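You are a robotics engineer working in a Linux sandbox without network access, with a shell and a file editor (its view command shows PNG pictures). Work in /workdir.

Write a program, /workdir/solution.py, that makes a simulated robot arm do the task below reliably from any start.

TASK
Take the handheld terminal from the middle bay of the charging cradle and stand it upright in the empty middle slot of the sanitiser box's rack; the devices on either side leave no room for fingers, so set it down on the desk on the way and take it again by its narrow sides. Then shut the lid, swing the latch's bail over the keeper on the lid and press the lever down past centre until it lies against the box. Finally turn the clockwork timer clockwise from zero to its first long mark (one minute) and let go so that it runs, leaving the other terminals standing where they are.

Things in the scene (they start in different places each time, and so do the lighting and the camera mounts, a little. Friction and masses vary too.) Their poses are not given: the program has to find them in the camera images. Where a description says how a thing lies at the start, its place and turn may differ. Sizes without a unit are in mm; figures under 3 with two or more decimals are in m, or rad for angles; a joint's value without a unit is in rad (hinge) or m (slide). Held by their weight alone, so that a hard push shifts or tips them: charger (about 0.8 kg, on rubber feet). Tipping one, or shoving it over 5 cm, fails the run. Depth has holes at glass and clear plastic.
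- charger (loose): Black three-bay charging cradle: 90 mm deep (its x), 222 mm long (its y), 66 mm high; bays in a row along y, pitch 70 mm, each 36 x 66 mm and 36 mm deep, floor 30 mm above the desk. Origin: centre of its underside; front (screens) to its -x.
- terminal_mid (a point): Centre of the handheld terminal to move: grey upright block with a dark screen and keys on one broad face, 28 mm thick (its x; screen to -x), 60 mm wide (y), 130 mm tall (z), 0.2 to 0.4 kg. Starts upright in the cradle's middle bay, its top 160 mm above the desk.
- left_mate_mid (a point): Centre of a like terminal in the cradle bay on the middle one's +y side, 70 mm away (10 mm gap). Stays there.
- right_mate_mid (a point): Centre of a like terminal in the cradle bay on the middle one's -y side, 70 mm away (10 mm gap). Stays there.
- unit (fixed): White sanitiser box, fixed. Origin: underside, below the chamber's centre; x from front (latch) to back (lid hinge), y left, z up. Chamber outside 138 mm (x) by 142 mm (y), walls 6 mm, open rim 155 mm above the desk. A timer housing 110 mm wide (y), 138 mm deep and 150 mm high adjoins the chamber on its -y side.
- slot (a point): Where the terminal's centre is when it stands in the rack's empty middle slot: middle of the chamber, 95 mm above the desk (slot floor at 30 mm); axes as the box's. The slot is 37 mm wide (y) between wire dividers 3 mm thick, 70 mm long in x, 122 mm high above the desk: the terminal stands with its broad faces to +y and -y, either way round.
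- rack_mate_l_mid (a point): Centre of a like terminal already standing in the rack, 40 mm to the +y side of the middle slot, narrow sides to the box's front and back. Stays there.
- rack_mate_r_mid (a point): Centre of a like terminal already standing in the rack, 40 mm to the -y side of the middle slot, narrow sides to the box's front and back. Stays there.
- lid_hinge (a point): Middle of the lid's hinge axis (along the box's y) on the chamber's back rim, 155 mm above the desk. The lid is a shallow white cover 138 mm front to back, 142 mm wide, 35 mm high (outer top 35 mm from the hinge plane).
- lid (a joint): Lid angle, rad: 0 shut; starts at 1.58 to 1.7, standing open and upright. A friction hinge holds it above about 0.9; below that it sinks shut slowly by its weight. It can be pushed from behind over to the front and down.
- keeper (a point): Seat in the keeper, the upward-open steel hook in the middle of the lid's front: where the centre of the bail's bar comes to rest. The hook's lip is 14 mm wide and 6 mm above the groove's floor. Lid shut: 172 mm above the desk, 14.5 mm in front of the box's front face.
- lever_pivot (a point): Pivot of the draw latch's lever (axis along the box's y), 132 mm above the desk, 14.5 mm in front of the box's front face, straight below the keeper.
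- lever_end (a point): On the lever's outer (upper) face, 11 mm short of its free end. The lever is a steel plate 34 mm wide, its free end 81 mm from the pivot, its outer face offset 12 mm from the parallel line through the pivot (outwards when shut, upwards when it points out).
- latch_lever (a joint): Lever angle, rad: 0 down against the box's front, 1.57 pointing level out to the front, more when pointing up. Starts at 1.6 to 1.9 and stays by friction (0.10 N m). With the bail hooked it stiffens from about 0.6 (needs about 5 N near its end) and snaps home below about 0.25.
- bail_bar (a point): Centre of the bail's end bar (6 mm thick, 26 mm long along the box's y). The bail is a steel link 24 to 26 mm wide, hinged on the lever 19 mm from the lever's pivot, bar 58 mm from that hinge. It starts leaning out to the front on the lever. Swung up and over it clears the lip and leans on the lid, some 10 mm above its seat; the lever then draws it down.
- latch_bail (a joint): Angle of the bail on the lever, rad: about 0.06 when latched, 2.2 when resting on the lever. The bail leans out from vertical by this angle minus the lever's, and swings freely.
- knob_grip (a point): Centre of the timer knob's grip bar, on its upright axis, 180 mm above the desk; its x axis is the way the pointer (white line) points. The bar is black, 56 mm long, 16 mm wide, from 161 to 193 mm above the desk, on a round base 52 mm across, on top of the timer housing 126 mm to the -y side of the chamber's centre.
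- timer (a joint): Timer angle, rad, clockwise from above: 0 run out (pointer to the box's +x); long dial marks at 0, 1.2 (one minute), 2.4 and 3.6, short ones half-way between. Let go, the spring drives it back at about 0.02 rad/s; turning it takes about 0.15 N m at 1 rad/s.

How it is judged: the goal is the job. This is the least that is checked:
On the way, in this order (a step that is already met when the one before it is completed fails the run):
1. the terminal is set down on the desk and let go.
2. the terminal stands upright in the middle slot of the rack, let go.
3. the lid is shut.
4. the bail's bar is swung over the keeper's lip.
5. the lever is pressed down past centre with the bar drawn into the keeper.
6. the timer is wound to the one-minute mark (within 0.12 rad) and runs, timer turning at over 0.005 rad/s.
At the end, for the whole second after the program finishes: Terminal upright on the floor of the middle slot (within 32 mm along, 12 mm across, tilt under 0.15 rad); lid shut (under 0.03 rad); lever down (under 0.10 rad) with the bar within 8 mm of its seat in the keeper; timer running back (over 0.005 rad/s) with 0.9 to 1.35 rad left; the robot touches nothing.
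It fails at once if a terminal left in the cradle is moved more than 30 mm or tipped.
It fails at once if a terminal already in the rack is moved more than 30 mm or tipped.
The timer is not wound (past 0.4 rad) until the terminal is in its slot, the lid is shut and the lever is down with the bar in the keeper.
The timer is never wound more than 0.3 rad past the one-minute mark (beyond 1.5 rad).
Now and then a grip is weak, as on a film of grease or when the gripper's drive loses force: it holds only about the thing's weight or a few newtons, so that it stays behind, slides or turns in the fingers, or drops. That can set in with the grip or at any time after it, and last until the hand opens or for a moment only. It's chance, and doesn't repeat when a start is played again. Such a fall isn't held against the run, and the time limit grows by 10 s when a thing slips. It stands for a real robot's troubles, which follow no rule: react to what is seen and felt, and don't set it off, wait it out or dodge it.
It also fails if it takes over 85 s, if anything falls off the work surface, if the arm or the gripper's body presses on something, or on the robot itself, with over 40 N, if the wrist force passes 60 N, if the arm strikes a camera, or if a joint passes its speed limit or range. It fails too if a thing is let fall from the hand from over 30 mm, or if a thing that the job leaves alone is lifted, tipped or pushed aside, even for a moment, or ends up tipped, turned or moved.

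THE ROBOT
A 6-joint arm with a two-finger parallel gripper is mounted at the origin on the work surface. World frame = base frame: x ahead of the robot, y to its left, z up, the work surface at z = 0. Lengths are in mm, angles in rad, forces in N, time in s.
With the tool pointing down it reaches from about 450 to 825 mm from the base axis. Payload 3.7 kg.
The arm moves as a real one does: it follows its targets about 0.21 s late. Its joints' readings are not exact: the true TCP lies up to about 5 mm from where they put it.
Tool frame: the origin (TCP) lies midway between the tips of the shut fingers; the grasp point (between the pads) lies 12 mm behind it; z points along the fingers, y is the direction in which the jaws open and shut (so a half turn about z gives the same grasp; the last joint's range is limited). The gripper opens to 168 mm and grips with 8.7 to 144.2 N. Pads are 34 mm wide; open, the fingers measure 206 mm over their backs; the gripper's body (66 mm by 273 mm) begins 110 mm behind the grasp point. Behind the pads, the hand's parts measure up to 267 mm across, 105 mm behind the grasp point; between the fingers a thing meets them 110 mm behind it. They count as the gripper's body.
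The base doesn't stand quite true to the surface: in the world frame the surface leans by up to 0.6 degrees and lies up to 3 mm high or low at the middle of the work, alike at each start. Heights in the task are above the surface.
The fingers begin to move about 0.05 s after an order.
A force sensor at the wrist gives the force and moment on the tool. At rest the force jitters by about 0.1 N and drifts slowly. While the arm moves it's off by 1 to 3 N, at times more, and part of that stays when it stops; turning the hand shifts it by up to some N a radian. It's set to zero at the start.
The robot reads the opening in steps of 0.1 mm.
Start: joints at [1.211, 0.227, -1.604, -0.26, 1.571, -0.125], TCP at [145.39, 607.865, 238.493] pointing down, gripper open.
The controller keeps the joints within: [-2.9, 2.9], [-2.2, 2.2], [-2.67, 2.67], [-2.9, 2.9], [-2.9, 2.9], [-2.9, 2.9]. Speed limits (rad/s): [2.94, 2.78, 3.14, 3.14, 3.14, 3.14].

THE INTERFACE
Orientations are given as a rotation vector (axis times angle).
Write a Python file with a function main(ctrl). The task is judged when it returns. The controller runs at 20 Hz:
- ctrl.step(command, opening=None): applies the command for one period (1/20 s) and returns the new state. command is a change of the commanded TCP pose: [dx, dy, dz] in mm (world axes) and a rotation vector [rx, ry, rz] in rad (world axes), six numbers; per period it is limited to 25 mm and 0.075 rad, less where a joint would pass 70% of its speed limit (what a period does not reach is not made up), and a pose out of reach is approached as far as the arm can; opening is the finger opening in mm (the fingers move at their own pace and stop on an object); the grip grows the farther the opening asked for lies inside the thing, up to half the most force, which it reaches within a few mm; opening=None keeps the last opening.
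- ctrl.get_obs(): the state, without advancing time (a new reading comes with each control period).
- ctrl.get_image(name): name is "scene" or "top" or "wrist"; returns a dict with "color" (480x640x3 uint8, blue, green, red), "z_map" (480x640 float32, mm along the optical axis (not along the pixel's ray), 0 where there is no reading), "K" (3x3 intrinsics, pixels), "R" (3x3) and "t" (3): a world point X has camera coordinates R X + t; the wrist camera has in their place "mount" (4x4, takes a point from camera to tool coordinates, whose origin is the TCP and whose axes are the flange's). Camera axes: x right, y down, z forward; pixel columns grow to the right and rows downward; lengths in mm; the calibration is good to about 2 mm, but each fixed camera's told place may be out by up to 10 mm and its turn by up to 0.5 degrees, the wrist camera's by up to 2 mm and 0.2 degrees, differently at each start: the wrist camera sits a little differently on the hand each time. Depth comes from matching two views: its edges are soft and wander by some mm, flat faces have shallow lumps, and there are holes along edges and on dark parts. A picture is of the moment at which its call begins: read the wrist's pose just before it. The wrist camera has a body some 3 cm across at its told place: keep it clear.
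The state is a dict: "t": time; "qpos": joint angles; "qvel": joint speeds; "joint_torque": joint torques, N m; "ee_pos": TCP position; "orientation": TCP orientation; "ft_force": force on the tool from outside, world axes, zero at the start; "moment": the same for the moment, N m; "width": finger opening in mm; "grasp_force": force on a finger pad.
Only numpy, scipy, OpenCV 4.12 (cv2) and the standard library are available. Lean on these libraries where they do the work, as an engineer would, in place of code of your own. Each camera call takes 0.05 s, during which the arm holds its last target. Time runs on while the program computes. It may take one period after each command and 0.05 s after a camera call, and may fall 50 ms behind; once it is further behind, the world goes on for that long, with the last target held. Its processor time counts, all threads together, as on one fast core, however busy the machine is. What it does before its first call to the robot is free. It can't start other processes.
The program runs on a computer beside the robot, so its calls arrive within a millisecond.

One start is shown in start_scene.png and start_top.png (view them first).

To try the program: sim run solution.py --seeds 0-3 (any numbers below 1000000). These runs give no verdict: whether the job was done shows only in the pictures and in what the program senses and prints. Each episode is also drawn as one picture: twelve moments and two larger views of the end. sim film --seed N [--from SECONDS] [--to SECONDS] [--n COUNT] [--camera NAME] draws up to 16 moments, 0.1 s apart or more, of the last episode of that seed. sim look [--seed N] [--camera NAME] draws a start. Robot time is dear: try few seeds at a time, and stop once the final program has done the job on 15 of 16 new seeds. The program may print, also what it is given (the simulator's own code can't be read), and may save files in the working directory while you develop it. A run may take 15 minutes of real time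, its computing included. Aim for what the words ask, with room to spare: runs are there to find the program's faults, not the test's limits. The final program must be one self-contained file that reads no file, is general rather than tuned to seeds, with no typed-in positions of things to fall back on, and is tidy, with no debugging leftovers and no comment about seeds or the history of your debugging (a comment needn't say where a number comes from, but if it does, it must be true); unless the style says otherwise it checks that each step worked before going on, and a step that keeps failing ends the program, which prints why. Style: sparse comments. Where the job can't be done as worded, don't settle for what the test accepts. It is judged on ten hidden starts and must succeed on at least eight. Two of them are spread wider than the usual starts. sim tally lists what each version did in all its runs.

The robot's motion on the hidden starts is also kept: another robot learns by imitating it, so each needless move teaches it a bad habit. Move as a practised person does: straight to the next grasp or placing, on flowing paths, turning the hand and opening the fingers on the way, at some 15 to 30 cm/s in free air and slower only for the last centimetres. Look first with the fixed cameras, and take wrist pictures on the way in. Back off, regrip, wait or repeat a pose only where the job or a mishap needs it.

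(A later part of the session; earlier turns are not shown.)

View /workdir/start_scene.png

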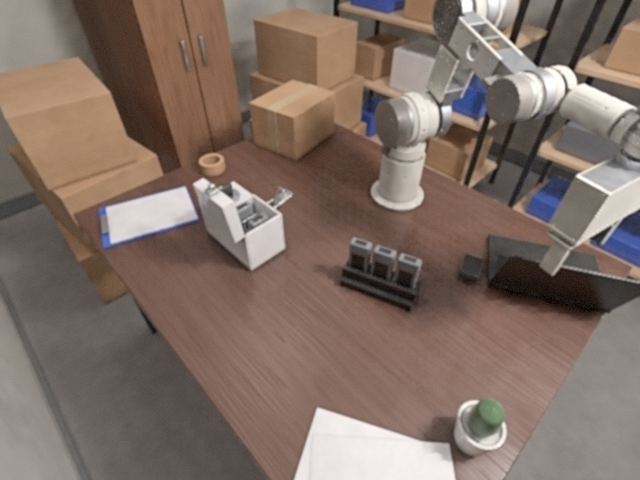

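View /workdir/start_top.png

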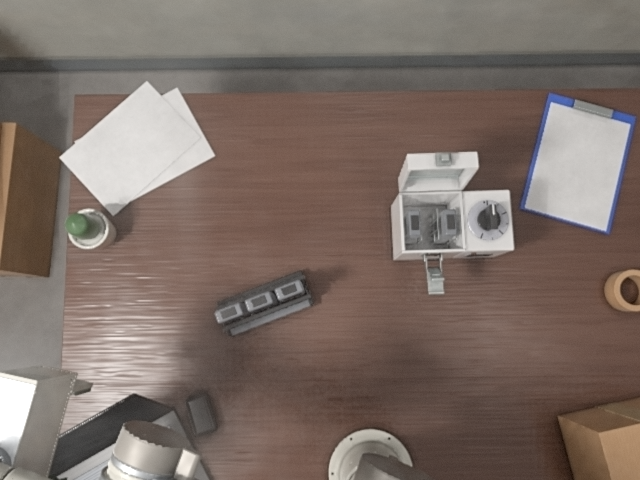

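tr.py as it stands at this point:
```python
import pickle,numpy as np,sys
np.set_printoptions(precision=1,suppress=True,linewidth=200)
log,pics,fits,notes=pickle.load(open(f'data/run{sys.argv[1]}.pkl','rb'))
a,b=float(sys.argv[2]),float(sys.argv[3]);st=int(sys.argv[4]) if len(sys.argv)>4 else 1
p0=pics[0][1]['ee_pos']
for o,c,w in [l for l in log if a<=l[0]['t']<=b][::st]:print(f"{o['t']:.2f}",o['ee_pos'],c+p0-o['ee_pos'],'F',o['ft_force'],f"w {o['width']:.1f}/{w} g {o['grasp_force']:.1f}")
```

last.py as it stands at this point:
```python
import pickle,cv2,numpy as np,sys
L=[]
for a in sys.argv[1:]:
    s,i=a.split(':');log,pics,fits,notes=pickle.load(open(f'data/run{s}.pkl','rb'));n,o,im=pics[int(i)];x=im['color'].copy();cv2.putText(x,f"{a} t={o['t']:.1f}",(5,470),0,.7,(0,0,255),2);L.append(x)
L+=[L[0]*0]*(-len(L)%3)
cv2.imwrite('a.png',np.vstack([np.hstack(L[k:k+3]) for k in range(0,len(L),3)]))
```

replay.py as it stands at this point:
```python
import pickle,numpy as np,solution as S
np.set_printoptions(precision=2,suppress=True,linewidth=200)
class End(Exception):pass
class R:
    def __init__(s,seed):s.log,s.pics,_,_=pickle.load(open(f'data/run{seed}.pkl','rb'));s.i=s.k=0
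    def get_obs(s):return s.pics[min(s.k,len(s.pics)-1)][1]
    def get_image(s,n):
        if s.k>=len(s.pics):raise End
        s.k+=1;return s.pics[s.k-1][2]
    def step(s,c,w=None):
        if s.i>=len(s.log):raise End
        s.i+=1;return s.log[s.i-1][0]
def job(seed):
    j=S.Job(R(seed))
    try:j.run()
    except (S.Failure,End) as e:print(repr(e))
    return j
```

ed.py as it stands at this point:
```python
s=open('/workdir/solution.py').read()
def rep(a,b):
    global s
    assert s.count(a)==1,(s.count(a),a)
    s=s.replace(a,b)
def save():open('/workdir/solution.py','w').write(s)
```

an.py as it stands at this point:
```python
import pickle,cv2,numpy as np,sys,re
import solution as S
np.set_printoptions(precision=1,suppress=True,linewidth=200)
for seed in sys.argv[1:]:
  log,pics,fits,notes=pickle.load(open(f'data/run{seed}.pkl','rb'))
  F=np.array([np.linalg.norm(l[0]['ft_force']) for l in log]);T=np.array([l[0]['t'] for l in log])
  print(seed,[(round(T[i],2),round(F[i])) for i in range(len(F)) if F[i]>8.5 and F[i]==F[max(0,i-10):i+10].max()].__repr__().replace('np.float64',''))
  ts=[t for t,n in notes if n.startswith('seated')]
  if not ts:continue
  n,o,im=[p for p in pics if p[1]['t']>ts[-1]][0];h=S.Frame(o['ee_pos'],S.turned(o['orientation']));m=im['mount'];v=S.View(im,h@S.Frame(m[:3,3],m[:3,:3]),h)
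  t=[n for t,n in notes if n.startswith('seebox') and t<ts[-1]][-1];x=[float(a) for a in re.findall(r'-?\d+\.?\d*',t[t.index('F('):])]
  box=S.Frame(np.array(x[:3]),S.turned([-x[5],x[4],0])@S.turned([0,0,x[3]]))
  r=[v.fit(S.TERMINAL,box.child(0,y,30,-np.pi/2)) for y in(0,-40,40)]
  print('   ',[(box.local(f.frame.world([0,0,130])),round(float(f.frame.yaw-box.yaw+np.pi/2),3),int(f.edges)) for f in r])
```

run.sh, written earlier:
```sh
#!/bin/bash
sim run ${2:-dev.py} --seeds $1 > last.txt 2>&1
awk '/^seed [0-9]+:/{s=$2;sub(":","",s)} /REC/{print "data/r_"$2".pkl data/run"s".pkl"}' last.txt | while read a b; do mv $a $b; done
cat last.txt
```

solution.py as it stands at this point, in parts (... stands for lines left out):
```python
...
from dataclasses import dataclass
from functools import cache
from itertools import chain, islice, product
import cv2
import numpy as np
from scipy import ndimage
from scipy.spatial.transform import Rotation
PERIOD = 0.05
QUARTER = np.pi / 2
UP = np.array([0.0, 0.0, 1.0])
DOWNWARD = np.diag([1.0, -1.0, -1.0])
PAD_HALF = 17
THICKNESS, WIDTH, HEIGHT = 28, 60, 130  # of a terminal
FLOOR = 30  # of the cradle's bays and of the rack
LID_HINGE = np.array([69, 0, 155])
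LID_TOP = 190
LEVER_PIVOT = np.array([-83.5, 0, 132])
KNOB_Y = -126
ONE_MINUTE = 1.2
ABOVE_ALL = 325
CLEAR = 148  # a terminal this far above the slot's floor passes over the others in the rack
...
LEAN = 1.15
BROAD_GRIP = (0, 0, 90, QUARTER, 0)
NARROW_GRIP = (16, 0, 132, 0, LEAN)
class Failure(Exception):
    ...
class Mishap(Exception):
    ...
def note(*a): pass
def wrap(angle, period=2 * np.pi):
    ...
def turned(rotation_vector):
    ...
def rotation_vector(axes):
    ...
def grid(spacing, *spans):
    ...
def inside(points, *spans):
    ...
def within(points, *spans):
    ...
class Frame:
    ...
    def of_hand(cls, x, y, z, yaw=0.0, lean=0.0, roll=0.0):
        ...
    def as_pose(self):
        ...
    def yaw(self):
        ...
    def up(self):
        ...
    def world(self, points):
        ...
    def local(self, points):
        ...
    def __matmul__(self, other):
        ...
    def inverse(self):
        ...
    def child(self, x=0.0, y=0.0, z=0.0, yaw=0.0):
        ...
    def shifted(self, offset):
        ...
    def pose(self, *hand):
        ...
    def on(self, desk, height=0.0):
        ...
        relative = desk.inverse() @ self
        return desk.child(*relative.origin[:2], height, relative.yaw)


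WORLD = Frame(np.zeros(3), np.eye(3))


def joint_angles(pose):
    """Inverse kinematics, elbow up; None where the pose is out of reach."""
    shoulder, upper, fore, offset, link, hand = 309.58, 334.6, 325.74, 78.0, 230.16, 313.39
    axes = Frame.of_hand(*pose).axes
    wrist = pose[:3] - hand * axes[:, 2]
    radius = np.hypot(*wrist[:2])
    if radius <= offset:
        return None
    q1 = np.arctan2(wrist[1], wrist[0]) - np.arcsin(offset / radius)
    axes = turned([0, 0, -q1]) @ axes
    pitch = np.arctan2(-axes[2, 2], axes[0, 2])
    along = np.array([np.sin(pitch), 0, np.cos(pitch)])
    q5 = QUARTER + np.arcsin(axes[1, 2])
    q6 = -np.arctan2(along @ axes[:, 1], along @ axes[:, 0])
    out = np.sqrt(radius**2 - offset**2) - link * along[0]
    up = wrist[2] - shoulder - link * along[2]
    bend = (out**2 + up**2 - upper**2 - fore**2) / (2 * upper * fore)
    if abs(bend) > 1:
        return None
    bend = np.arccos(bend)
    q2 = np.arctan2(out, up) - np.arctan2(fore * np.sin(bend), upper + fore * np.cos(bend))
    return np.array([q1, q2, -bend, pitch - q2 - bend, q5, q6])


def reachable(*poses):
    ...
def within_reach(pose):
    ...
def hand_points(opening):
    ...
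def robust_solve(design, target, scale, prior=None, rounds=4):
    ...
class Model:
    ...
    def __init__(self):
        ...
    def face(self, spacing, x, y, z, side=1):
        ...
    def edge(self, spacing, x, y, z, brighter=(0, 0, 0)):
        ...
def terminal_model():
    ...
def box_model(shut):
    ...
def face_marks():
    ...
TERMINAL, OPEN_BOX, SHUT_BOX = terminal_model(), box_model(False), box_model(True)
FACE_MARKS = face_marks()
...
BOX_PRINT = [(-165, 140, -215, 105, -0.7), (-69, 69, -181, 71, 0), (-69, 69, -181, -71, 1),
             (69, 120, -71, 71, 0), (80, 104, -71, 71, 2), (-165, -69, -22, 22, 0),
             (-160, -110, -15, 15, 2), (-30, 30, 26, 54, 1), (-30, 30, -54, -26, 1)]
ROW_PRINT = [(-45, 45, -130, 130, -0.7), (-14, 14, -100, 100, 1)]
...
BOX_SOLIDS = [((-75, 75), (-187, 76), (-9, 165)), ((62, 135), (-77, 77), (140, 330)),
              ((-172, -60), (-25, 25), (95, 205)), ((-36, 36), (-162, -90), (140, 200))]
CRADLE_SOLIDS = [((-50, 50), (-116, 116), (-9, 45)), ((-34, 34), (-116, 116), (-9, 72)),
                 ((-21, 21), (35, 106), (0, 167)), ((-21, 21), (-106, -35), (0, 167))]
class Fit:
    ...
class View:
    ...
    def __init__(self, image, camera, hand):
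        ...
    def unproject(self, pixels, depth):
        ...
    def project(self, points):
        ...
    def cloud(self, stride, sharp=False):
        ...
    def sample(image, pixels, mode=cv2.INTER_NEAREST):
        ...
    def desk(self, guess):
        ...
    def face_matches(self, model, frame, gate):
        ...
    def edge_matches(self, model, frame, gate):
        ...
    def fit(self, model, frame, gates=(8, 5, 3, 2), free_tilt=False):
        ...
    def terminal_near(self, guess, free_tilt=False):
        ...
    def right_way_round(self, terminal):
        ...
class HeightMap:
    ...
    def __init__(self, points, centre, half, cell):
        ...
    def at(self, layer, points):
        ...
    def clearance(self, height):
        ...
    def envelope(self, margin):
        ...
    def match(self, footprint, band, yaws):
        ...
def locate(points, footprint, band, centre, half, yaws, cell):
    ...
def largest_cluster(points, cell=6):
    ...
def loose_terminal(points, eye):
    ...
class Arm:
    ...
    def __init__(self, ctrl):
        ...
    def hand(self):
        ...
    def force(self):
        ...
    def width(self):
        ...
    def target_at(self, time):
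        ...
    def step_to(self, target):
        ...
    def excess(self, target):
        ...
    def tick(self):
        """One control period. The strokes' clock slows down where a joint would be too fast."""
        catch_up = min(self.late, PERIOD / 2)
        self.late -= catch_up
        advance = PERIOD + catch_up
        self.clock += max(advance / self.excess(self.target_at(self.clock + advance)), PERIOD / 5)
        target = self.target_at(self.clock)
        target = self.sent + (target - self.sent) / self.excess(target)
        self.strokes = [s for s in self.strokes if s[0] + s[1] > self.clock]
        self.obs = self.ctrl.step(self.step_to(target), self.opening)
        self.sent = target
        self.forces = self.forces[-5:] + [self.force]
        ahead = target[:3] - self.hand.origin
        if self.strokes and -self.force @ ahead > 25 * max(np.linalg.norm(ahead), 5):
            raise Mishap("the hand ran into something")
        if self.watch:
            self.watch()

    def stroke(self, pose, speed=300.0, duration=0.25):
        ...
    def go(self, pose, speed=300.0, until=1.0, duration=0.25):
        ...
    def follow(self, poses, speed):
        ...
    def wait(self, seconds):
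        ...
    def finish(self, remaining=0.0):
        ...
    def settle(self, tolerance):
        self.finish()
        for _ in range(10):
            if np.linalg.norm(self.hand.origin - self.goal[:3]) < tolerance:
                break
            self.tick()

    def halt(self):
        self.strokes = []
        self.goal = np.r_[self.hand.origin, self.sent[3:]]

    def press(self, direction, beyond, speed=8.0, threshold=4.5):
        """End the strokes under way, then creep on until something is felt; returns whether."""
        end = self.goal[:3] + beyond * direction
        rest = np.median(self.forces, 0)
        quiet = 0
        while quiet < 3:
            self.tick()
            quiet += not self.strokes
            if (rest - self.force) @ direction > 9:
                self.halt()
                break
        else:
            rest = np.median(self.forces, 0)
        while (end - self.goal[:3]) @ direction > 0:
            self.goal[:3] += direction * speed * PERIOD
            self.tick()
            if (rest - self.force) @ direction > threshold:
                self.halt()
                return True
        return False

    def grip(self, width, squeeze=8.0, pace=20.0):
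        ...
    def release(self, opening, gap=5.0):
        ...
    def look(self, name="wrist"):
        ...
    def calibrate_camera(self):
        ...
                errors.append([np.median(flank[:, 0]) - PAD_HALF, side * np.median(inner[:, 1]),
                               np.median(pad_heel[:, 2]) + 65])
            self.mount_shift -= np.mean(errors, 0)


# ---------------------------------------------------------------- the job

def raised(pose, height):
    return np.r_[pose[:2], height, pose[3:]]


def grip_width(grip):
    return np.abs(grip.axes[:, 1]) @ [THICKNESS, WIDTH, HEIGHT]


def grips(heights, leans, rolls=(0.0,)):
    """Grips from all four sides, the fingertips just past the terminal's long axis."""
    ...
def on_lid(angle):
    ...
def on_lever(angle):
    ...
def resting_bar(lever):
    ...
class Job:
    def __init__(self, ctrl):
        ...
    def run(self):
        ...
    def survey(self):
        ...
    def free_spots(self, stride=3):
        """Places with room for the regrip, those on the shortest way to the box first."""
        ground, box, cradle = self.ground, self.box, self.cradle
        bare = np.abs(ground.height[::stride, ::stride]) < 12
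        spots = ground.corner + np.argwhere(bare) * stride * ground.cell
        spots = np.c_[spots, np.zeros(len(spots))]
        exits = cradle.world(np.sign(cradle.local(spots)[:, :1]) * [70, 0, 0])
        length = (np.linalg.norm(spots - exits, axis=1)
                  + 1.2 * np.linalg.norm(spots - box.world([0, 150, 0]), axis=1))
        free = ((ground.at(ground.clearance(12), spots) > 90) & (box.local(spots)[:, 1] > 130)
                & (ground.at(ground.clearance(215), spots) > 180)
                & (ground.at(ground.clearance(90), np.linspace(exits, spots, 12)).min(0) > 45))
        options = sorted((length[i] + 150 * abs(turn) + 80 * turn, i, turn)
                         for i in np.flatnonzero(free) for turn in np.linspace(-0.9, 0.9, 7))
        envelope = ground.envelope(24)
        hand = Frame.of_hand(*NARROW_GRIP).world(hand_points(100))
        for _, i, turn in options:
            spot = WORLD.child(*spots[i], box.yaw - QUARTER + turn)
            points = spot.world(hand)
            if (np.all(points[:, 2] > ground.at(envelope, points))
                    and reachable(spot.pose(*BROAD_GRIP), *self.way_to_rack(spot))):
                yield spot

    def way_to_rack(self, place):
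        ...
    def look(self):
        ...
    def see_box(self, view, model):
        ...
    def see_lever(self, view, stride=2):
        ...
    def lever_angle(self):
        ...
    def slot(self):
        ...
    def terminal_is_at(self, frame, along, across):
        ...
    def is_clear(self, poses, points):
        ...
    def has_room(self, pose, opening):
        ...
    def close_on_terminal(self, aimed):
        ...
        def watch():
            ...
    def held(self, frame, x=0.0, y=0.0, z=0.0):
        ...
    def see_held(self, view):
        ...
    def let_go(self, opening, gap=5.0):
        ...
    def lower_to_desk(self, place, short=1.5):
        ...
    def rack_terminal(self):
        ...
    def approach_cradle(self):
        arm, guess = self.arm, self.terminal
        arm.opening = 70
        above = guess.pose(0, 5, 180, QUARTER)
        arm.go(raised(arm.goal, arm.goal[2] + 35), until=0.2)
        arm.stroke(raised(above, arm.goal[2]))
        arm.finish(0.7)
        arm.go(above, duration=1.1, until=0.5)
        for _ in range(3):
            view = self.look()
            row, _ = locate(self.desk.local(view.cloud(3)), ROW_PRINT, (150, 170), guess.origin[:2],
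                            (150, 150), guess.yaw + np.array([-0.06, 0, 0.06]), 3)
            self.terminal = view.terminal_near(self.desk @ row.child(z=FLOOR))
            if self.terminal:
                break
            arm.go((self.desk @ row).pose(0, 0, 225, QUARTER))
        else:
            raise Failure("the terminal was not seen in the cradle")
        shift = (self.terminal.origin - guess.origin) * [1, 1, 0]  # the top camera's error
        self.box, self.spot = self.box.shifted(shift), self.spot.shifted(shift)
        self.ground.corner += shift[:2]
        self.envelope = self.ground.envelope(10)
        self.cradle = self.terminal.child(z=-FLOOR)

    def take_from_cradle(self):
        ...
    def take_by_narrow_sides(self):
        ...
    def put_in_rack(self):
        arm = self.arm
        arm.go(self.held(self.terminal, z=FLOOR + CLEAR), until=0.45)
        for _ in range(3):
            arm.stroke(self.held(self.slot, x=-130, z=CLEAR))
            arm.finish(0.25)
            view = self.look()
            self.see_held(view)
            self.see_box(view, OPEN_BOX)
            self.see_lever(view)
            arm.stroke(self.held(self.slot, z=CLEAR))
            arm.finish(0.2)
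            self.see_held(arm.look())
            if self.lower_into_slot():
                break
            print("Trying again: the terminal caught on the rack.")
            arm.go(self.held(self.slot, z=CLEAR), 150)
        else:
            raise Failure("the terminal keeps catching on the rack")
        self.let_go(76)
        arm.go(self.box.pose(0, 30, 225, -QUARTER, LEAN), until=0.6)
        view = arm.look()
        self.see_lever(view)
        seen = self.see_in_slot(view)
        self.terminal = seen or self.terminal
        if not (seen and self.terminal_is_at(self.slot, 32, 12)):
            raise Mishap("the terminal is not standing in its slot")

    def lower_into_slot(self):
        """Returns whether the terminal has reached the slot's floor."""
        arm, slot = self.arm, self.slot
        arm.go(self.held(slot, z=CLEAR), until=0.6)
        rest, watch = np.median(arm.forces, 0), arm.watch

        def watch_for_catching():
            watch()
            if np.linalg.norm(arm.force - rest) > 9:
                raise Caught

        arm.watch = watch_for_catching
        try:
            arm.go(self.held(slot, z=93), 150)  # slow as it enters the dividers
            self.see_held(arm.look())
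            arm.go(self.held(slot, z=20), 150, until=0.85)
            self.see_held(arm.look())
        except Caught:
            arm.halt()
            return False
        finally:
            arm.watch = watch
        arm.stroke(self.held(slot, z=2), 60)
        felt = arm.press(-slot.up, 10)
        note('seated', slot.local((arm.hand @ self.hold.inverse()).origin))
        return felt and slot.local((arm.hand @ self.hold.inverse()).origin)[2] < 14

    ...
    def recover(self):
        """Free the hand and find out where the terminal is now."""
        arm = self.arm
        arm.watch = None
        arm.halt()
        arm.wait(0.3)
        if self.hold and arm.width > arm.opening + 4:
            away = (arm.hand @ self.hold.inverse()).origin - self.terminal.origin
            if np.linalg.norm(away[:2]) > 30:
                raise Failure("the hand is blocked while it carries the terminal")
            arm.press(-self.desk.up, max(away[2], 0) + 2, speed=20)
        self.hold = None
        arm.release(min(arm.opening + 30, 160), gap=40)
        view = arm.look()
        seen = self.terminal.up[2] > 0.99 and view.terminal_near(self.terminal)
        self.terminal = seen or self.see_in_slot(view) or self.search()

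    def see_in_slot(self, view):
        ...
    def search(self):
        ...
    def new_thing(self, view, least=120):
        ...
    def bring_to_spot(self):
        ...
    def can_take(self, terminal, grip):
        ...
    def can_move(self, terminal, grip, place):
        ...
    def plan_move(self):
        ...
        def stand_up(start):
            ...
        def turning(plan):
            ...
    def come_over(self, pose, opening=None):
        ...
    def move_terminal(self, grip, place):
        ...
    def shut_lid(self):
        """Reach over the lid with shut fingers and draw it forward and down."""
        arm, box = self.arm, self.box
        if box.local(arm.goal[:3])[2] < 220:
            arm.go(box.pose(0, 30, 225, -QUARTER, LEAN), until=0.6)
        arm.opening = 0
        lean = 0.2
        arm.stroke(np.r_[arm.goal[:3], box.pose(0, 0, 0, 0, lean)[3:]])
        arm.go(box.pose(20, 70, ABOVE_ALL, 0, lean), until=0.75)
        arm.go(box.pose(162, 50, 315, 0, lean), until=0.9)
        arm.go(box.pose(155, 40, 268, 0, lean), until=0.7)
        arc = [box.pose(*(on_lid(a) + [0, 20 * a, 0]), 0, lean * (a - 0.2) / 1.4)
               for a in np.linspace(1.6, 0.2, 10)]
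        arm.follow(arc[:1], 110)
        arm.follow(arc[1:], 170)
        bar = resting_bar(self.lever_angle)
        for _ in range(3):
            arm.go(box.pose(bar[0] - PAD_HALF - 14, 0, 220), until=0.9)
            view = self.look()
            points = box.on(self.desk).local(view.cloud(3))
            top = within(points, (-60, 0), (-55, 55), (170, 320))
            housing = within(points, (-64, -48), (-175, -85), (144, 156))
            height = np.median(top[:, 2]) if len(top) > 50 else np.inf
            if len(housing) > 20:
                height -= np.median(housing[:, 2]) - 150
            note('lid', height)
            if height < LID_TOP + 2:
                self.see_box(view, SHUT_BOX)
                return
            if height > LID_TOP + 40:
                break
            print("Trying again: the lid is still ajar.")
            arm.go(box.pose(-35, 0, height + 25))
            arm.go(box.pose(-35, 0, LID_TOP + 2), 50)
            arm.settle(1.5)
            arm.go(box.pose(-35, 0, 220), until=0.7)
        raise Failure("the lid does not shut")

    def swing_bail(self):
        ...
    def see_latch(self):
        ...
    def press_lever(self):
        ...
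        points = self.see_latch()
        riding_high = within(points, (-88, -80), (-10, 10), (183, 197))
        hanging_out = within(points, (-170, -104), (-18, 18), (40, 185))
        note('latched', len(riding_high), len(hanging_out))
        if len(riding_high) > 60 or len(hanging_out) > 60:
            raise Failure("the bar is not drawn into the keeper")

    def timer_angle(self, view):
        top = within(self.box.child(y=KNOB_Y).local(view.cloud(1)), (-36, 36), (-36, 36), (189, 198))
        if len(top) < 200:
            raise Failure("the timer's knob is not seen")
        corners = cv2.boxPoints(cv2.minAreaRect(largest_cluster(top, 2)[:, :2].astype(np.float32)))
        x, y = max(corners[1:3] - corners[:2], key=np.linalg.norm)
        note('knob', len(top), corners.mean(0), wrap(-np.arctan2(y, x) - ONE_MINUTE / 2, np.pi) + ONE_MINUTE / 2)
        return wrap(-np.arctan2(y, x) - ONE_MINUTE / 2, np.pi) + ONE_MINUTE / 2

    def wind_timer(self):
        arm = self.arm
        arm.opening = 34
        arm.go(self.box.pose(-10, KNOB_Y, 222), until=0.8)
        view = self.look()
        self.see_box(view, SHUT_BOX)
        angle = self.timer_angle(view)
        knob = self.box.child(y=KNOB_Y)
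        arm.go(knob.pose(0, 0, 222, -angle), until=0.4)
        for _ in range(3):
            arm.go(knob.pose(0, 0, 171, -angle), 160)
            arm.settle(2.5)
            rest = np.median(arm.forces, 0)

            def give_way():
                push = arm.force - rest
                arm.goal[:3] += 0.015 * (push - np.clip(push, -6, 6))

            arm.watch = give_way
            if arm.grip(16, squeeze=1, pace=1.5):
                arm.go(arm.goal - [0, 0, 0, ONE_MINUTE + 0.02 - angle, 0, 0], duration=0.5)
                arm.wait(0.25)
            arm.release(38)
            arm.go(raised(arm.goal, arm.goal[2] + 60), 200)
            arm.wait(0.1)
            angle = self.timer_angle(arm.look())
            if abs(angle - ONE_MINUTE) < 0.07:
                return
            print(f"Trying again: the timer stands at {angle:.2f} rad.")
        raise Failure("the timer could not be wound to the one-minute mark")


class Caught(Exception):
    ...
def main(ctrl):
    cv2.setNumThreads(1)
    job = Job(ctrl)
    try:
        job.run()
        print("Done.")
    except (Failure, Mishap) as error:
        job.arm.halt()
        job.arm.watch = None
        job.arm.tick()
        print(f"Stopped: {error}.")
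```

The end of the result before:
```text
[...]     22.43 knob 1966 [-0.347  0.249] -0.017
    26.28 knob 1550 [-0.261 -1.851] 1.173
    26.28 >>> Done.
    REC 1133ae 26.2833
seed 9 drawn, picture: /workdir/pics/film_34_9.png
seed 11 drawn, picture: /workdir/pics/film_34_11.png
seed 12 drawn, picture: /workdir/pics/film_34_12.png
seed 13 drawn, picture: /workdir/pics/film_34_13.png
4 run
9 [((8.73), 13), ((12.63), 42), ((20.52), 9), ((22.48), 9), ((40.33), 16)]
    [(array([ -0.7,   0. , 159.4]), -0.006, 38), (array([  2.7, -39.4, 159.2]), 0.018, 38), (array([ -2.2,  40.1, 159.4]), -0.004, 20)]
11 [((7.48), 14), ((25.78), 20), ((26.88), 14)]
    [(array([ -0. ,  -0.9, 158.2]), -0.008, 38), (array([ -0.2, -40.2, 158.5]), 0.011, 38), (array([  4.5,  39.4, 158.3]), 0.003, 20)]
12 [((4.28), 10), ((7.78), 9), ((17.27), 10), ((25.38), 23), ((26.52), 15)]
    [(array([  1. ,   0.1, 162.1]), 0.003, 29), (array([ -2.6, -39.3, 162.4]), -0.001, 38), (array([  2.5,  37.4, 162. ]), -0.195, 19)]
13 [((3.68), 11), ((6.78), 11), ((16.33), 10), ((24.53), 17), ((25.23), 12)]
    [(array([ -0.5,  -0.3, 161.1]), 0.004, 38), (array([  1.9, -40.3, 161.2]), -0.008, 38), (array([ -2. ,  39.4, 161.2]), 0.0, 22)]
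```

```bash
cd /workdir; python3 tr.py 9 12.0 13.8; grep -A45 'seed 9:' last.txt | awk '$1>12 && $1<17'; python3 last.py 9:6 9:7 9:8; cat > d4.py <<'E'
from replay import *
o=S.Job.plan_move
def pm(s):
    u=s.terminal.on(s.desk)
    for place in (u,u.child(yaw=np.pi)):
        way=s.way_to_rack(place);pts=s.desk.local(S.Frame.of_hand(*way[0]).world(S.hand_points(100)));m=pts[:,2]-s.ground.at(s.envelope,pts)
        print(place.origin,s.spot.origin,s.box.local(place.origin),way[0][3]-way[-1][3],m.min(),S.reachable(way[0],S.raised(way[0],325)),S.reachable(*way),[S.joint_angles(w) for w in way])
    raise End
S.Job.plan_move=pm
job(9)
E
python3 d4.py
```

View /workdir/a.png

```text
12.03 [474.7 -16.6 133.7] [-0.1 -0.3 -0.8] F [-1.2  0.1  1. ] w 59.3/52.0 g 72.1
12.08 [474.8 -16.6 133.7] [-0.1 -0.3 -0.8] F [-1.5  0.2  1.1] w 59.1/52.0 g 72.1
12.13 [474.8 -16.6 133.7] [-0.1 -0.3  0.9] F [-1.7  0.5  2. ] w 59.1/52.0 g 72.1
12.18 [474.7 -16.6 133.7] [-0.2 -0.3  5.4] F [-0.6  0.2 -1.8] w 59.1/52.0 g 72.1
12.23 [474.5 -16.6 133.9] [-0.  -0.3 12.4] F [-0.1 -0.3 -2.5] w 59.6/52.0 g 30.3
12.28 [474.  -16.8 135. ] [ 0.3 -0.1 20.8] F [-0.2 -0.  -3. ] w 59.9/52.0 g 15.1
12.33 [473.5 -16.9 137.8] [ 0.5  0.2 -2.8] F [-0.8  0.3 -3.5] w 59.7/52.0 g 13.9
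12.38 [474.  -16.8 141.6] [ 0.   0.  -6.6] F [-1.5  0.5  0.7] w 58.8/52.0 g 13.8
12.43 [475.2 -16.5 143.1] [-1.2 -0.3 -8.1] F [-1.8  0.2  4. ] w 56.8/52.0 g 15.2
12.48 [476.4 -16.8 142.9] [-2.4  0.  -7.9] F [-1.6  1.  21.1] w 53.7/52.0 g 12.4
12.53 [477.7 -17.6 142.6] [-3.7  0.8 -7.6] F [-0.3 -0.5 31.9] w 52.7/52.0 g 18.5
12.58 [478.7 -18.2 142.3] [-4.7  1.4 -7.3] F [ 0.1 -0.9 39.1] w 52.3/52.0 g 22.2
12.63 [479.4 -18.5 142.1] [-5.4  1.8 -7.1] F [ 0.4 -1.2 42. ] w 52.6/82.0 g 21.8
12.68 [479.8 -18.6 141.9] [-5.8  1.8 -6.9] F [ 0.6 -1.6 40.9] w 55.9/82.0 g 20.6
12.73 [479.9 -18.6 141.6] [-5.9  1.8 -6.6] F [ 1.1 -2.2 37.1] w 62.2/82.0 g 18.8
12.78 [479.8 -18.6 141.3] [-5.8  1.8 -6.3] F [ 1.4 -2.2 32. ] w 69.5/82.0 g 16.3
12.83 [479.6 -18.5 140.9] [-5.6  1.8 -5.9] F [ 1.7 -2.4 29.2] w 76.8/82.0 g 15.0
12.88 [479.6 -18.5 140.6] [-5.6  1.8 -5.6] F [ 2.3 -2.8 30. ] w 80.2/82.0 g 15.3
12.93 [479.6 -18.5 140.5] [-5.6  1.8 -5.5] F [ 2.4 -2.9 30.2] w 81.5/82.0 g 15.3
13.03 [479.6 -18.5 140.4] [-5.6  1.8 -2.1] F [ 2.4 -2.7 29.6] w 81.9/150 g 15.1
13.08 [479.4 -18.4 140.3] [-5.4  1.6  7.4] F [ 1.9 -2.  24. ] w 85.4/150 g 12.3
13.13 [478.3 -18.1 140.3] [-4.3  1.4 16.4] F [ 1.7 -1.7 14.8] w 91.7/150 g 8.0
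13.18 [475.5 -17.4 141.2] [-1.5  0.7 26.3] F [-1.9 -0.2 -1. ] w 99.0/150 g 0.5
13.23 [473.2 -16.9 144.6] [ 0.8  0.1 35.3] F [-2.3 -0.5 -3. ] w 106.6/150 g 0.0
13.28 [472.7 -16.9 151. ] [ 1.3  0.2 42.4] F [-1.   0.1 -1.8] w 114.3/150 g 0.0
13.33 [473.  -16.9 159.7] [ 1.   0.1 47.9] F [-1.4 -0.9 -1.9] w 122.1/150 g 0.0
13.38 [473.4 -16.8 170.3] [ 0.6  0.  52.1] F [-1.1  0.3 -1.9] w 129.8/150 g 0.0
13.43 [473.8 -16.7 182.4] [ 0.2 -0.1 55.1] F [-2.5  0.6 -1.2] w 137.7/150 g 0.0
13.48 [474.2 -16.6 195.5] [-0.2 -0.2 56.8] F [-1.6  1.8 -1.7] w 145.0/150 g 0.0
13.53 [474.5 -16.5 209.4] [-0.5 -0.3 57.2] F [-1.   1.7 -0.3] w 148.2/150 g 0.0
13.58 [474.8 -16.4 223.7] [-0.8 -0.3 56.4] F [-1.   1.2 -1.3] w 149.4/150 g 0.0
13.63 [475.1 -16.4 238.1] [-1.1 -0.4 54.4] F [-0.3  0.7  0. ] w 149.8/150 g 0.0
13.68 [475.3 -16.3 252.2] [-1.5 -0.4 51. ] F [-0.6  0.5  0.2] w 149.9/150 g 0.0
13.73 [475.4 -16.3 265.7] [-1.9 -0.5 46.6] F [-0.1  1.2  1. ] w 149.9/150 g 0.0
13.78 [475.5 -16.4 277.9] [-2.4 -0.3 41.2] F [-0.5  0.5  1.2] w 149.9/150 g 0.0
    12.08 hold [-0.32  -0.04   0.757] 59.130 72.077
    12.23 WEAK 30.265932083129883
    12.28 >>> Trying again: the grip is weak.
    12.93 term [  0.445  -1.194 135.641] [-0.     0.    -0.005] 122 9
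    12.93 term [ -0.582  -1.849 136.257] [ 0.02  -0.019  0.084] 0 4
    12.93 term [  0.01   -1.308 135.049] [-0.062 -0.102 -0.063] 0 9
    12.93 term [  1.93   -0.396 133.71 ] [ 0.003 -0.248  0.071] 0 12
    12.93 term [ -0.229  -0.939 135.301] [-0.106 -0.066 -0.139] 0 4
    12.93 term [  0.266   0.218 133.526] [ 0.252 -0.099  0.005] 0 2
    16.38 term [ -0.581  -0.037 130.024] [0.001 0.159 0.171] 0 0
    16.38 term [ -0.5  -0.  130. ] [-0.     0.175  0.014] 0 0
    16.38 term [  0.921  -0.    130.   ] [ 0.    -0.104 -0.013] 0 0
    16.38 term [ -0.489  -0.    130.   ] [-0.     0.171 -0.004] 0 0
    16.38 term [  0.297   0.003 130.004] [ 0.001  0.128 -0.055] 1 0
    16.38 term [ -0.  -0. 130.] [0. 0. 0.] 0 0
    16.38 face 53.620 24.695 295
    16.38 term [  1.522  -1.107 130.074] [-0.008  0.059  0.047] 168 38
    16.38 found [473.181   0.257  67.026] [-0.006 -0.022  1.   ] [-0.537 -0.844 -0.022]
    16.38 plan F([  0.   0. 103.],0.000,[0. 0.]) [ 0. -1.  0.] F([465.6  -4.    2.2],-2.070,[-0.014 -0.006])
Trying again: the grip is weak.
[473.58   1.7    2.34] [483.63  -4.03   0.  ] [-105.29  176.01    1.87] -0.6675118978543038 23.14273329471999 False False [array([ 0.24,  0.71, -1.19,  0.67,  0.89,  2.76]), array([ 0.24,  0.66, -0.72,  1.19,  0.88,  2.76]), array([ 0.27,  0.22, -1.72, -0.02,  0.45,  1.97])]
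[473.58   1.7    2.34] [483.63  -4.03   0.  ] [-105.29  176.01    1.87] 2.474080755735489 -5.863244906009726 True False [array([-0.81,  0.04, -2.54, -0.5 ,  2.67, -2.13]), array([-0.82, -0.41, -2.19,  0.3 ,  2.67, -2.14]), array([ 0.27,  0.22, -1.72, -0.02,  0.45,  1.97])]
End()
```

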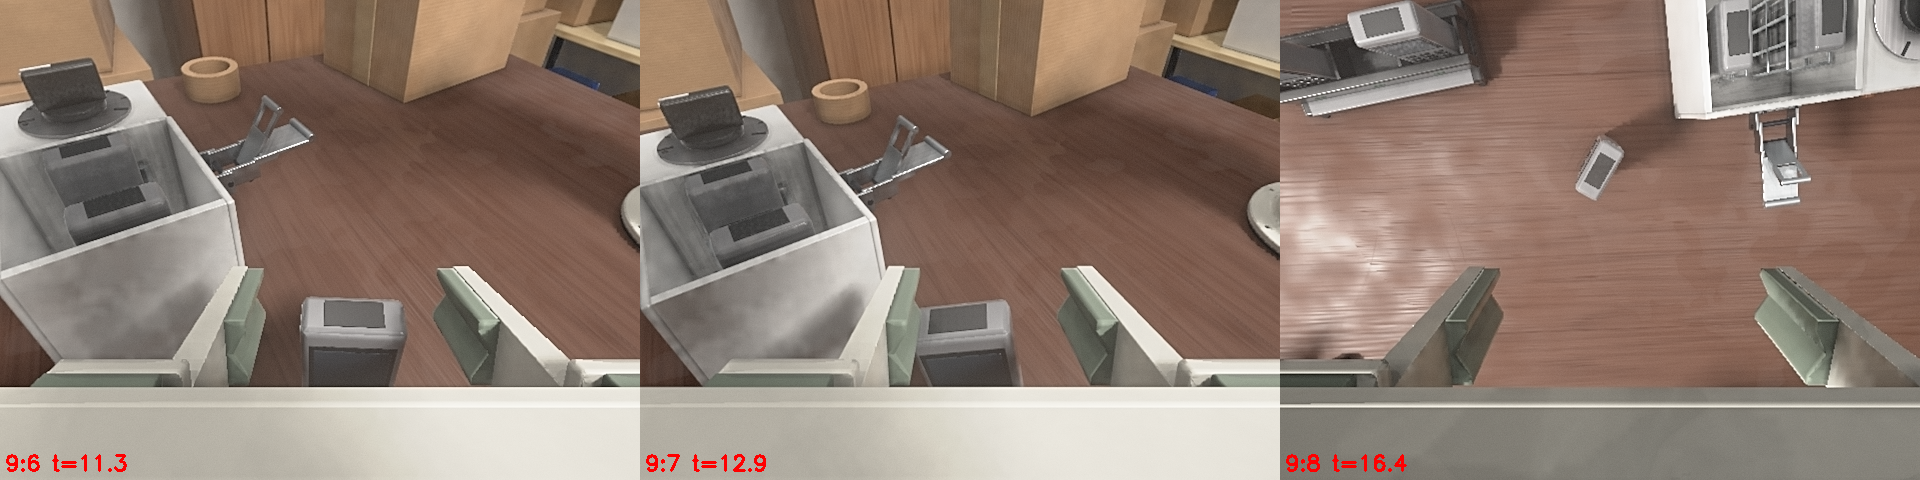

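```bash
cd /workdir; python3 - <<'E'
from ed import *
import ed
def cut(a,b,new):
    i=ed.s.index(a);j=ed.s.index(b,i);ed.s=ed.s[:i]+new+ed.s[j:]
rep('''    def halt(self):
        self.strokes = []
        self.goal = np.r_[self.hand.origin, self.sent[3:]]
''','''    def halt(self):
        """Stop against something: the target goes back to where the lagging hand really is."""
        self.strokes = []
        self.goal = np.r_[self.hand.origin, self.sent[3:]]

    def stop(self):
        """Stop in free air: the hand runs out to its last target, but no further down."""
        if self.strokes:
            self.strokes = []
            self.goal = raised(self.sent, max(self.sent[2], self.hand.origin[2]))
''')
rep('''            raise Mishap("the hand ran into something")''','''            self.halt()
            raise Mishap("the hand ran into something")''')
rep('''def raised(pose, height):
    return np.r_[pose[:2], height, pose[3:]]


''','')
rep('''def joint_angles(pose):''','''def raised(pose, height):
    return np.r_[pose[:2], height, pose[3:]]


def joint_angles(pose):''')
rep('''        arm.halt()
        arm.wait(0.3)
        if self.hold and arm.width > arm.opening + 4:
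''','''        arm.stop()
        if self.hold:
            arm.wait(0.3)
        if self.hold and arm.width > grip_width(self.hold) - 1.5:
''')
rep('''        job.arm.halt()
        job.arm.watch = None
''','''        job.arm.stop()
        job.arm.watch = None
''')
rep('''                    and reachable(spot.pose(*BROAD_GRIP), *self.way_to_rack(spot))):
''','''                    and all(reachable(place.pose(*BROAD_GRIP), *self.way_to_rack(place))
                            for place in (spot.child(yaw=-0.08), spot.child(yaw=0.08)))):
''')
rep("arm.go(box.pose(bar[0] - PAD_HALF - 14, 0, 220), until=0.9)","arm.go(box.pose(bar[0] - PAD_HALF - 14, 0, 220), until=0.95)")
cut("    def timer_angle","        for _ in range(3):\n            arm.go(knob.pose(0, 0, 171",'''    def see_knob(self, view):
        """The knob's frame, turned as the box's, and the timer's angle."""
        knob = self.box.child(y=KNOB_Y)
        top = within(knob.local(view.cloud(1)), (-36, 36), (-36, 36), (189, 198))
        if len(top) < 200:
            raise Failure("the timer's knob is not seen")
        corners = cv2.boxPoints(cv2.minAreaRect(largest_cluster(top, 2)[:, :2].astype(np.float32)))
        x, y = max(corners[1:3] - corners[:2], key=np.linalg.norm)
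        angle = ONE_MINUTE / 2 + wrap(-np.arctan2(y, x) - ONE_MINUTE / 2, np.pi)
        note('knob', len(top), corners.mean(0), angle)
        return knob.child(*np.clip(corners.mean(0), -3, 3)), angle

    def wind_timer(self):
        arm = self.arm
        arm.opening = 34
        arm.go(self.box.pose(-10, KNOB_Y, 222), until=0.9)
        view = self.look()
        self.see_box(view, SHUT_BOX)
        knob, angle = self.see_knob(view)
        angle = 0.0 if angle < 0.07 else angle  # run out, it rests on its stop
        arm.go(knob.pose(0, 0, 222, -angle), until=0.3)
''')
rep("angle = self.timer_angle(arm.look())","angle = self.see_knob(arm.look())[1]")
save()
E
./run.sh 14-19 | grep -v ' term \|seebox\|lever '; python3 an.py 14 15 16 17 18 19
```

```text
seed 14: ran (28.67 s, 0.12 s of it while the program computed)
  peaks (forces smoothed over 0.04 s; joint_speed as a share of its limit): {'wrist_N': 12.6, 'joint_speed': 0.57}
  printed:
    0.00 survey F([ 593.6 -145.8    0. ],0.153,[0. 0.]) F([582. 404.   0.],0.450,[0. 0.]) F([546.  88.   0.],-1.418,[0. 0.])
    3.92 hold [0.404 0.112 0.985] 27.740 72.076
    7.82 down [-0.209  1.032  0.505]
    11.07 hold [-0.128 -0.002  0.676] 59.276 72.096
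    14.82 seated [0.683 0.414 1.072]
    18.67 lid 190.230
    20.37 bar 0 1072
    22.02 home 5.134
    22.82 latched 0 0
    23.57 knob 1803 [0.01  0.273] -0.004
    27.32 knob 1553 [ 0.098 -1.161] 1.226
    27.32 >>> Done.
    REC 22eca1 27.3167
seed 15: ran (27.95 s, 0.1 s of it while the program computed)
  peaks (forces smoothed over 0.04 s; joint_speed as a share of its limit): {'wrist_N': 13.9, 'joint_speed': 0.57}
  printed:
    0.00 survey F([ 590.4 -105.1    0. ],-0.173,[0. 0.]) F([458. 228.   0.],0.100,[0. 0.]) F([654. 124.   0.],-1.444,[0. 0.])
    3.95 hold [0.415 0.104 0.973] 27.740 71.960
    7.45 down [-0.178  0.749  0.346]
    10.70 hold [-0.125  0.179  1.119] 59.130 72.103
    14.30 seated [0.012 0.537 1.144]
    18.20 lid 189.999
    19.70 bar 0 997
    21.25 home 5.101
    22.05 latched 0 0
    22.80 knob 1842 [-2.005  2.645] -0.009
    26.60 knob 1563 [-2.135  1.107] 1.181
    26.60 >>> Done.
    REC b21565 26.6
seed 16: ran (30.83 s, 0.28 s of it while the program computed)
  peaks (forces smoothed over 0.04 s; joint_speed as a share of its limit): {'wrist_N': 14.73, 'joint_speed': 0.56}
  printed:
    0.00 survey F([ 574.5 -154.3    0. ],-0.060,[0. 0.]) F([582. 162.   0.],0.800,[0. 0.]) F([672. 268.   0.],-1.031,[0. 0.])
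    4.78 hold [ 0.417 -0.055  0.962] 27.740 72.086
    8.68 down [ 0.019  0.859 -0.057]
    11.83 hold [-0.028  0.04   0.425] 59.276 72.100
    16.43 seated [0.141 0.455 0.286]
    16.93 >>> Trying again: the terminal is not standing in its slot.
    20.93 lid 189.806
    22.53 bar 0 1125
    24.13 home 4.887
    24.93 latched 0 0
    25.68 knob 1824 [0.25  0.982] -0.002
    29.48 knob 1511 [ 0.248 -0.351] 1.208
    29.48 >>> Done.
    REC d7eeb6 29.4833
seed 17: ran (29.92 s, 0.07 s of it while the program computed)
  peaks (forces smoothed over 0.04 s; joint_speed as a share of its limit): {'wrist_N': 15.94, 'joint_speed': 0.57}
  printed:
    0.00 survey F([ 583.5 -165.5    0. ],-0.046,[0. 0.]) F([412. 332.   0.],0.750,[0. 0.]) F([546.  34.   0.],-1.617,[0. 0.])
    3.37 hold [ 0.55  -0.079  1.08 ] 27.740 72.099
    7.82 down [ 0.181  0.985 -0.026]
    11.07 hold [-0.192  0.038  0.737] 59.130 72.095
    11.22 WEAK 23.38886171579361
    11.22 >>> Trying again: the grip is weak.
    12.77 hold [-0.092  0.339  0.935] 59.130 72.081
    14.67 WEAK 31.339688301086426
    15.27 >>> The terminal moved 3 mm and turned 0.00 rad in the fingers.
    16.42 seated [ 0.459  0.455 -0.2  ]
    20.17 lid 190.020
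    21.67 bar 0 1076
    23.22 home 4.949
    24.02 latched 0 0
    24.77 knob 1846 [ 1.101 -0.494] 0.008
    28.57 knob 1560 [ 0.016 -1.01 ] 1.208
    28.57 >>> Done.
    REC 30115b 28.5667
seed 18: ran (29.09 s, 0.09 s of it while the program computed)
  peaks (forces smoothed over 0.04 s; joint_speed as a share of its limit): {'wrist_N': 15.25, 'joint_speed': 0.57}
  printed:
    0.00 survey F([ 579.9 -111.7    0. ],-0.162,[0. 0.]) F([638. 258.   0.],0.450,[0. 0.]) F([528.  70.   0.],-1.133,[0. 0.])
    4.49 hold [0.385 0.117 0.965] 27.740 72.088
    8.04 down [0.16  0.83  0.365]
    11.19 hold [ 0.019 -0.214  0.029] 59.276 72.100
    15.24 seated [0.011 0.507 1.136]
    19.19 lid 190.437
    20.79 bar 0 1009
    22.39 home 4.943
    23.19 latched 0 0
    23.94 knob 1819 [-0.789  1.515] 0.023
    27.74 knob 1503 [-1.687  0.319] 1.205
    27.74 >>> Done.
    REC 65c860 27.7417
seed 19: ran (29.7 s, 0.8 s of it while the program computed)
  peaks (forces smoothed over 0.04 s; joint_speed as a share of its limit): {'wrist_N': 18.91, 'joint_speed': 0.57}
  printed:
    0.00 survey F([591.3 -89.3   0. ],-0.167,[0. 0.]) F([578. 322.   0.],0.550,[0. 0.]) F([852. 106.   0.],-1.138,[0. 0.])
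    4.80 hold [0.409 0.152 0.959] 27.740 72.025
    8.45 down [0.    0.912 0.611]
    11.65 hold [0.008 0.033 0.447] 59.276 72.067
    15.90 seated [-0.063  0.538  1.564]
    19.85 lid 189.908
    21.40 bar 0 1030
    23.00 home 5.067
    23.80 latched 0 0
    24.55 knob 1829 [-0.805  2.342] 0.009
    28.35 knob 1500 [-1.359  1.934] 1.222
    28.35 >>> Done.
    REC 8e299e 28.35
seed 14 drawn, picture: /workdir/pics/film_40_14.png
seed 15 drawn, picture: /workdir/pics/film_40_15.png
seed 16 drawn, picture: /workdir/pics/film_40_16.png
seed 17 drawn, picture: /workdir/pics/film_40_17.png
seed 18 drawn, picture: /workdir/pics/film_40_18.png
seed 19 drawn, picture: /workdir/pics/film_40_19.png
6 run
14 [((7.87), 15), ((25.42), 12)]
    [(array([ -0.1,  -0.9, 160.4]), 0.012, 38), (array([  2. , -39.9, 160.4]), 0.004, 38), (array([  0.2,  39.6, 160.4]), -0.006, 22)]
15 [((7.45), 12), ((24.2), 9), ((24.75), 14)]
    [(array([  2.5,   0.1, 162. ]), -0.011, 38), (array([  8.2, -40.6, 161.9]), -0.004, 38), (array([  4. ,  38.9, 162.1]), 0.012, 21)]
16 [((19.53), 9), ((27.63), 16), ((28.58), 11)]
    [(array([  0.8,   1.2, 161.2]), 0.001, 18), (array([ -1.8, -39.8, 160.9]), -0.009, 38), (array([  4.6,  32.4, 161.3]), -0.02, 21)]
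17 [((7.87), 11), ((26.82), 17), ((27.52), 10)]
    [(array([  0.9,  -0.3, 161.9]), -0.003, 38), (array([  5.6, -39.5, 162.3]), 0.008, 38), (array([ -0.7,  39.7, 162. ]), 0.0, 18)]
18 [((8.04), 13), ((25.89), 15)]
    [(array([  0.6,   0.7, 160. ]), 0.001, 38), (array([  7.4, -39. , 160.2]), 0.01, 38), (array([  1.8,  41.1, 159.9]), -0.018, 21)]
19 [((26.5), 19), ((27.6), 9)]
    [(array([  1.8,  -0.6, 161.9]), 0.008, 32), (array([  0.8, -43.9, 161.8]), 0.047, 38), (array([ -7.9,  34.6, 161.6]), 0.029, 22)]
```

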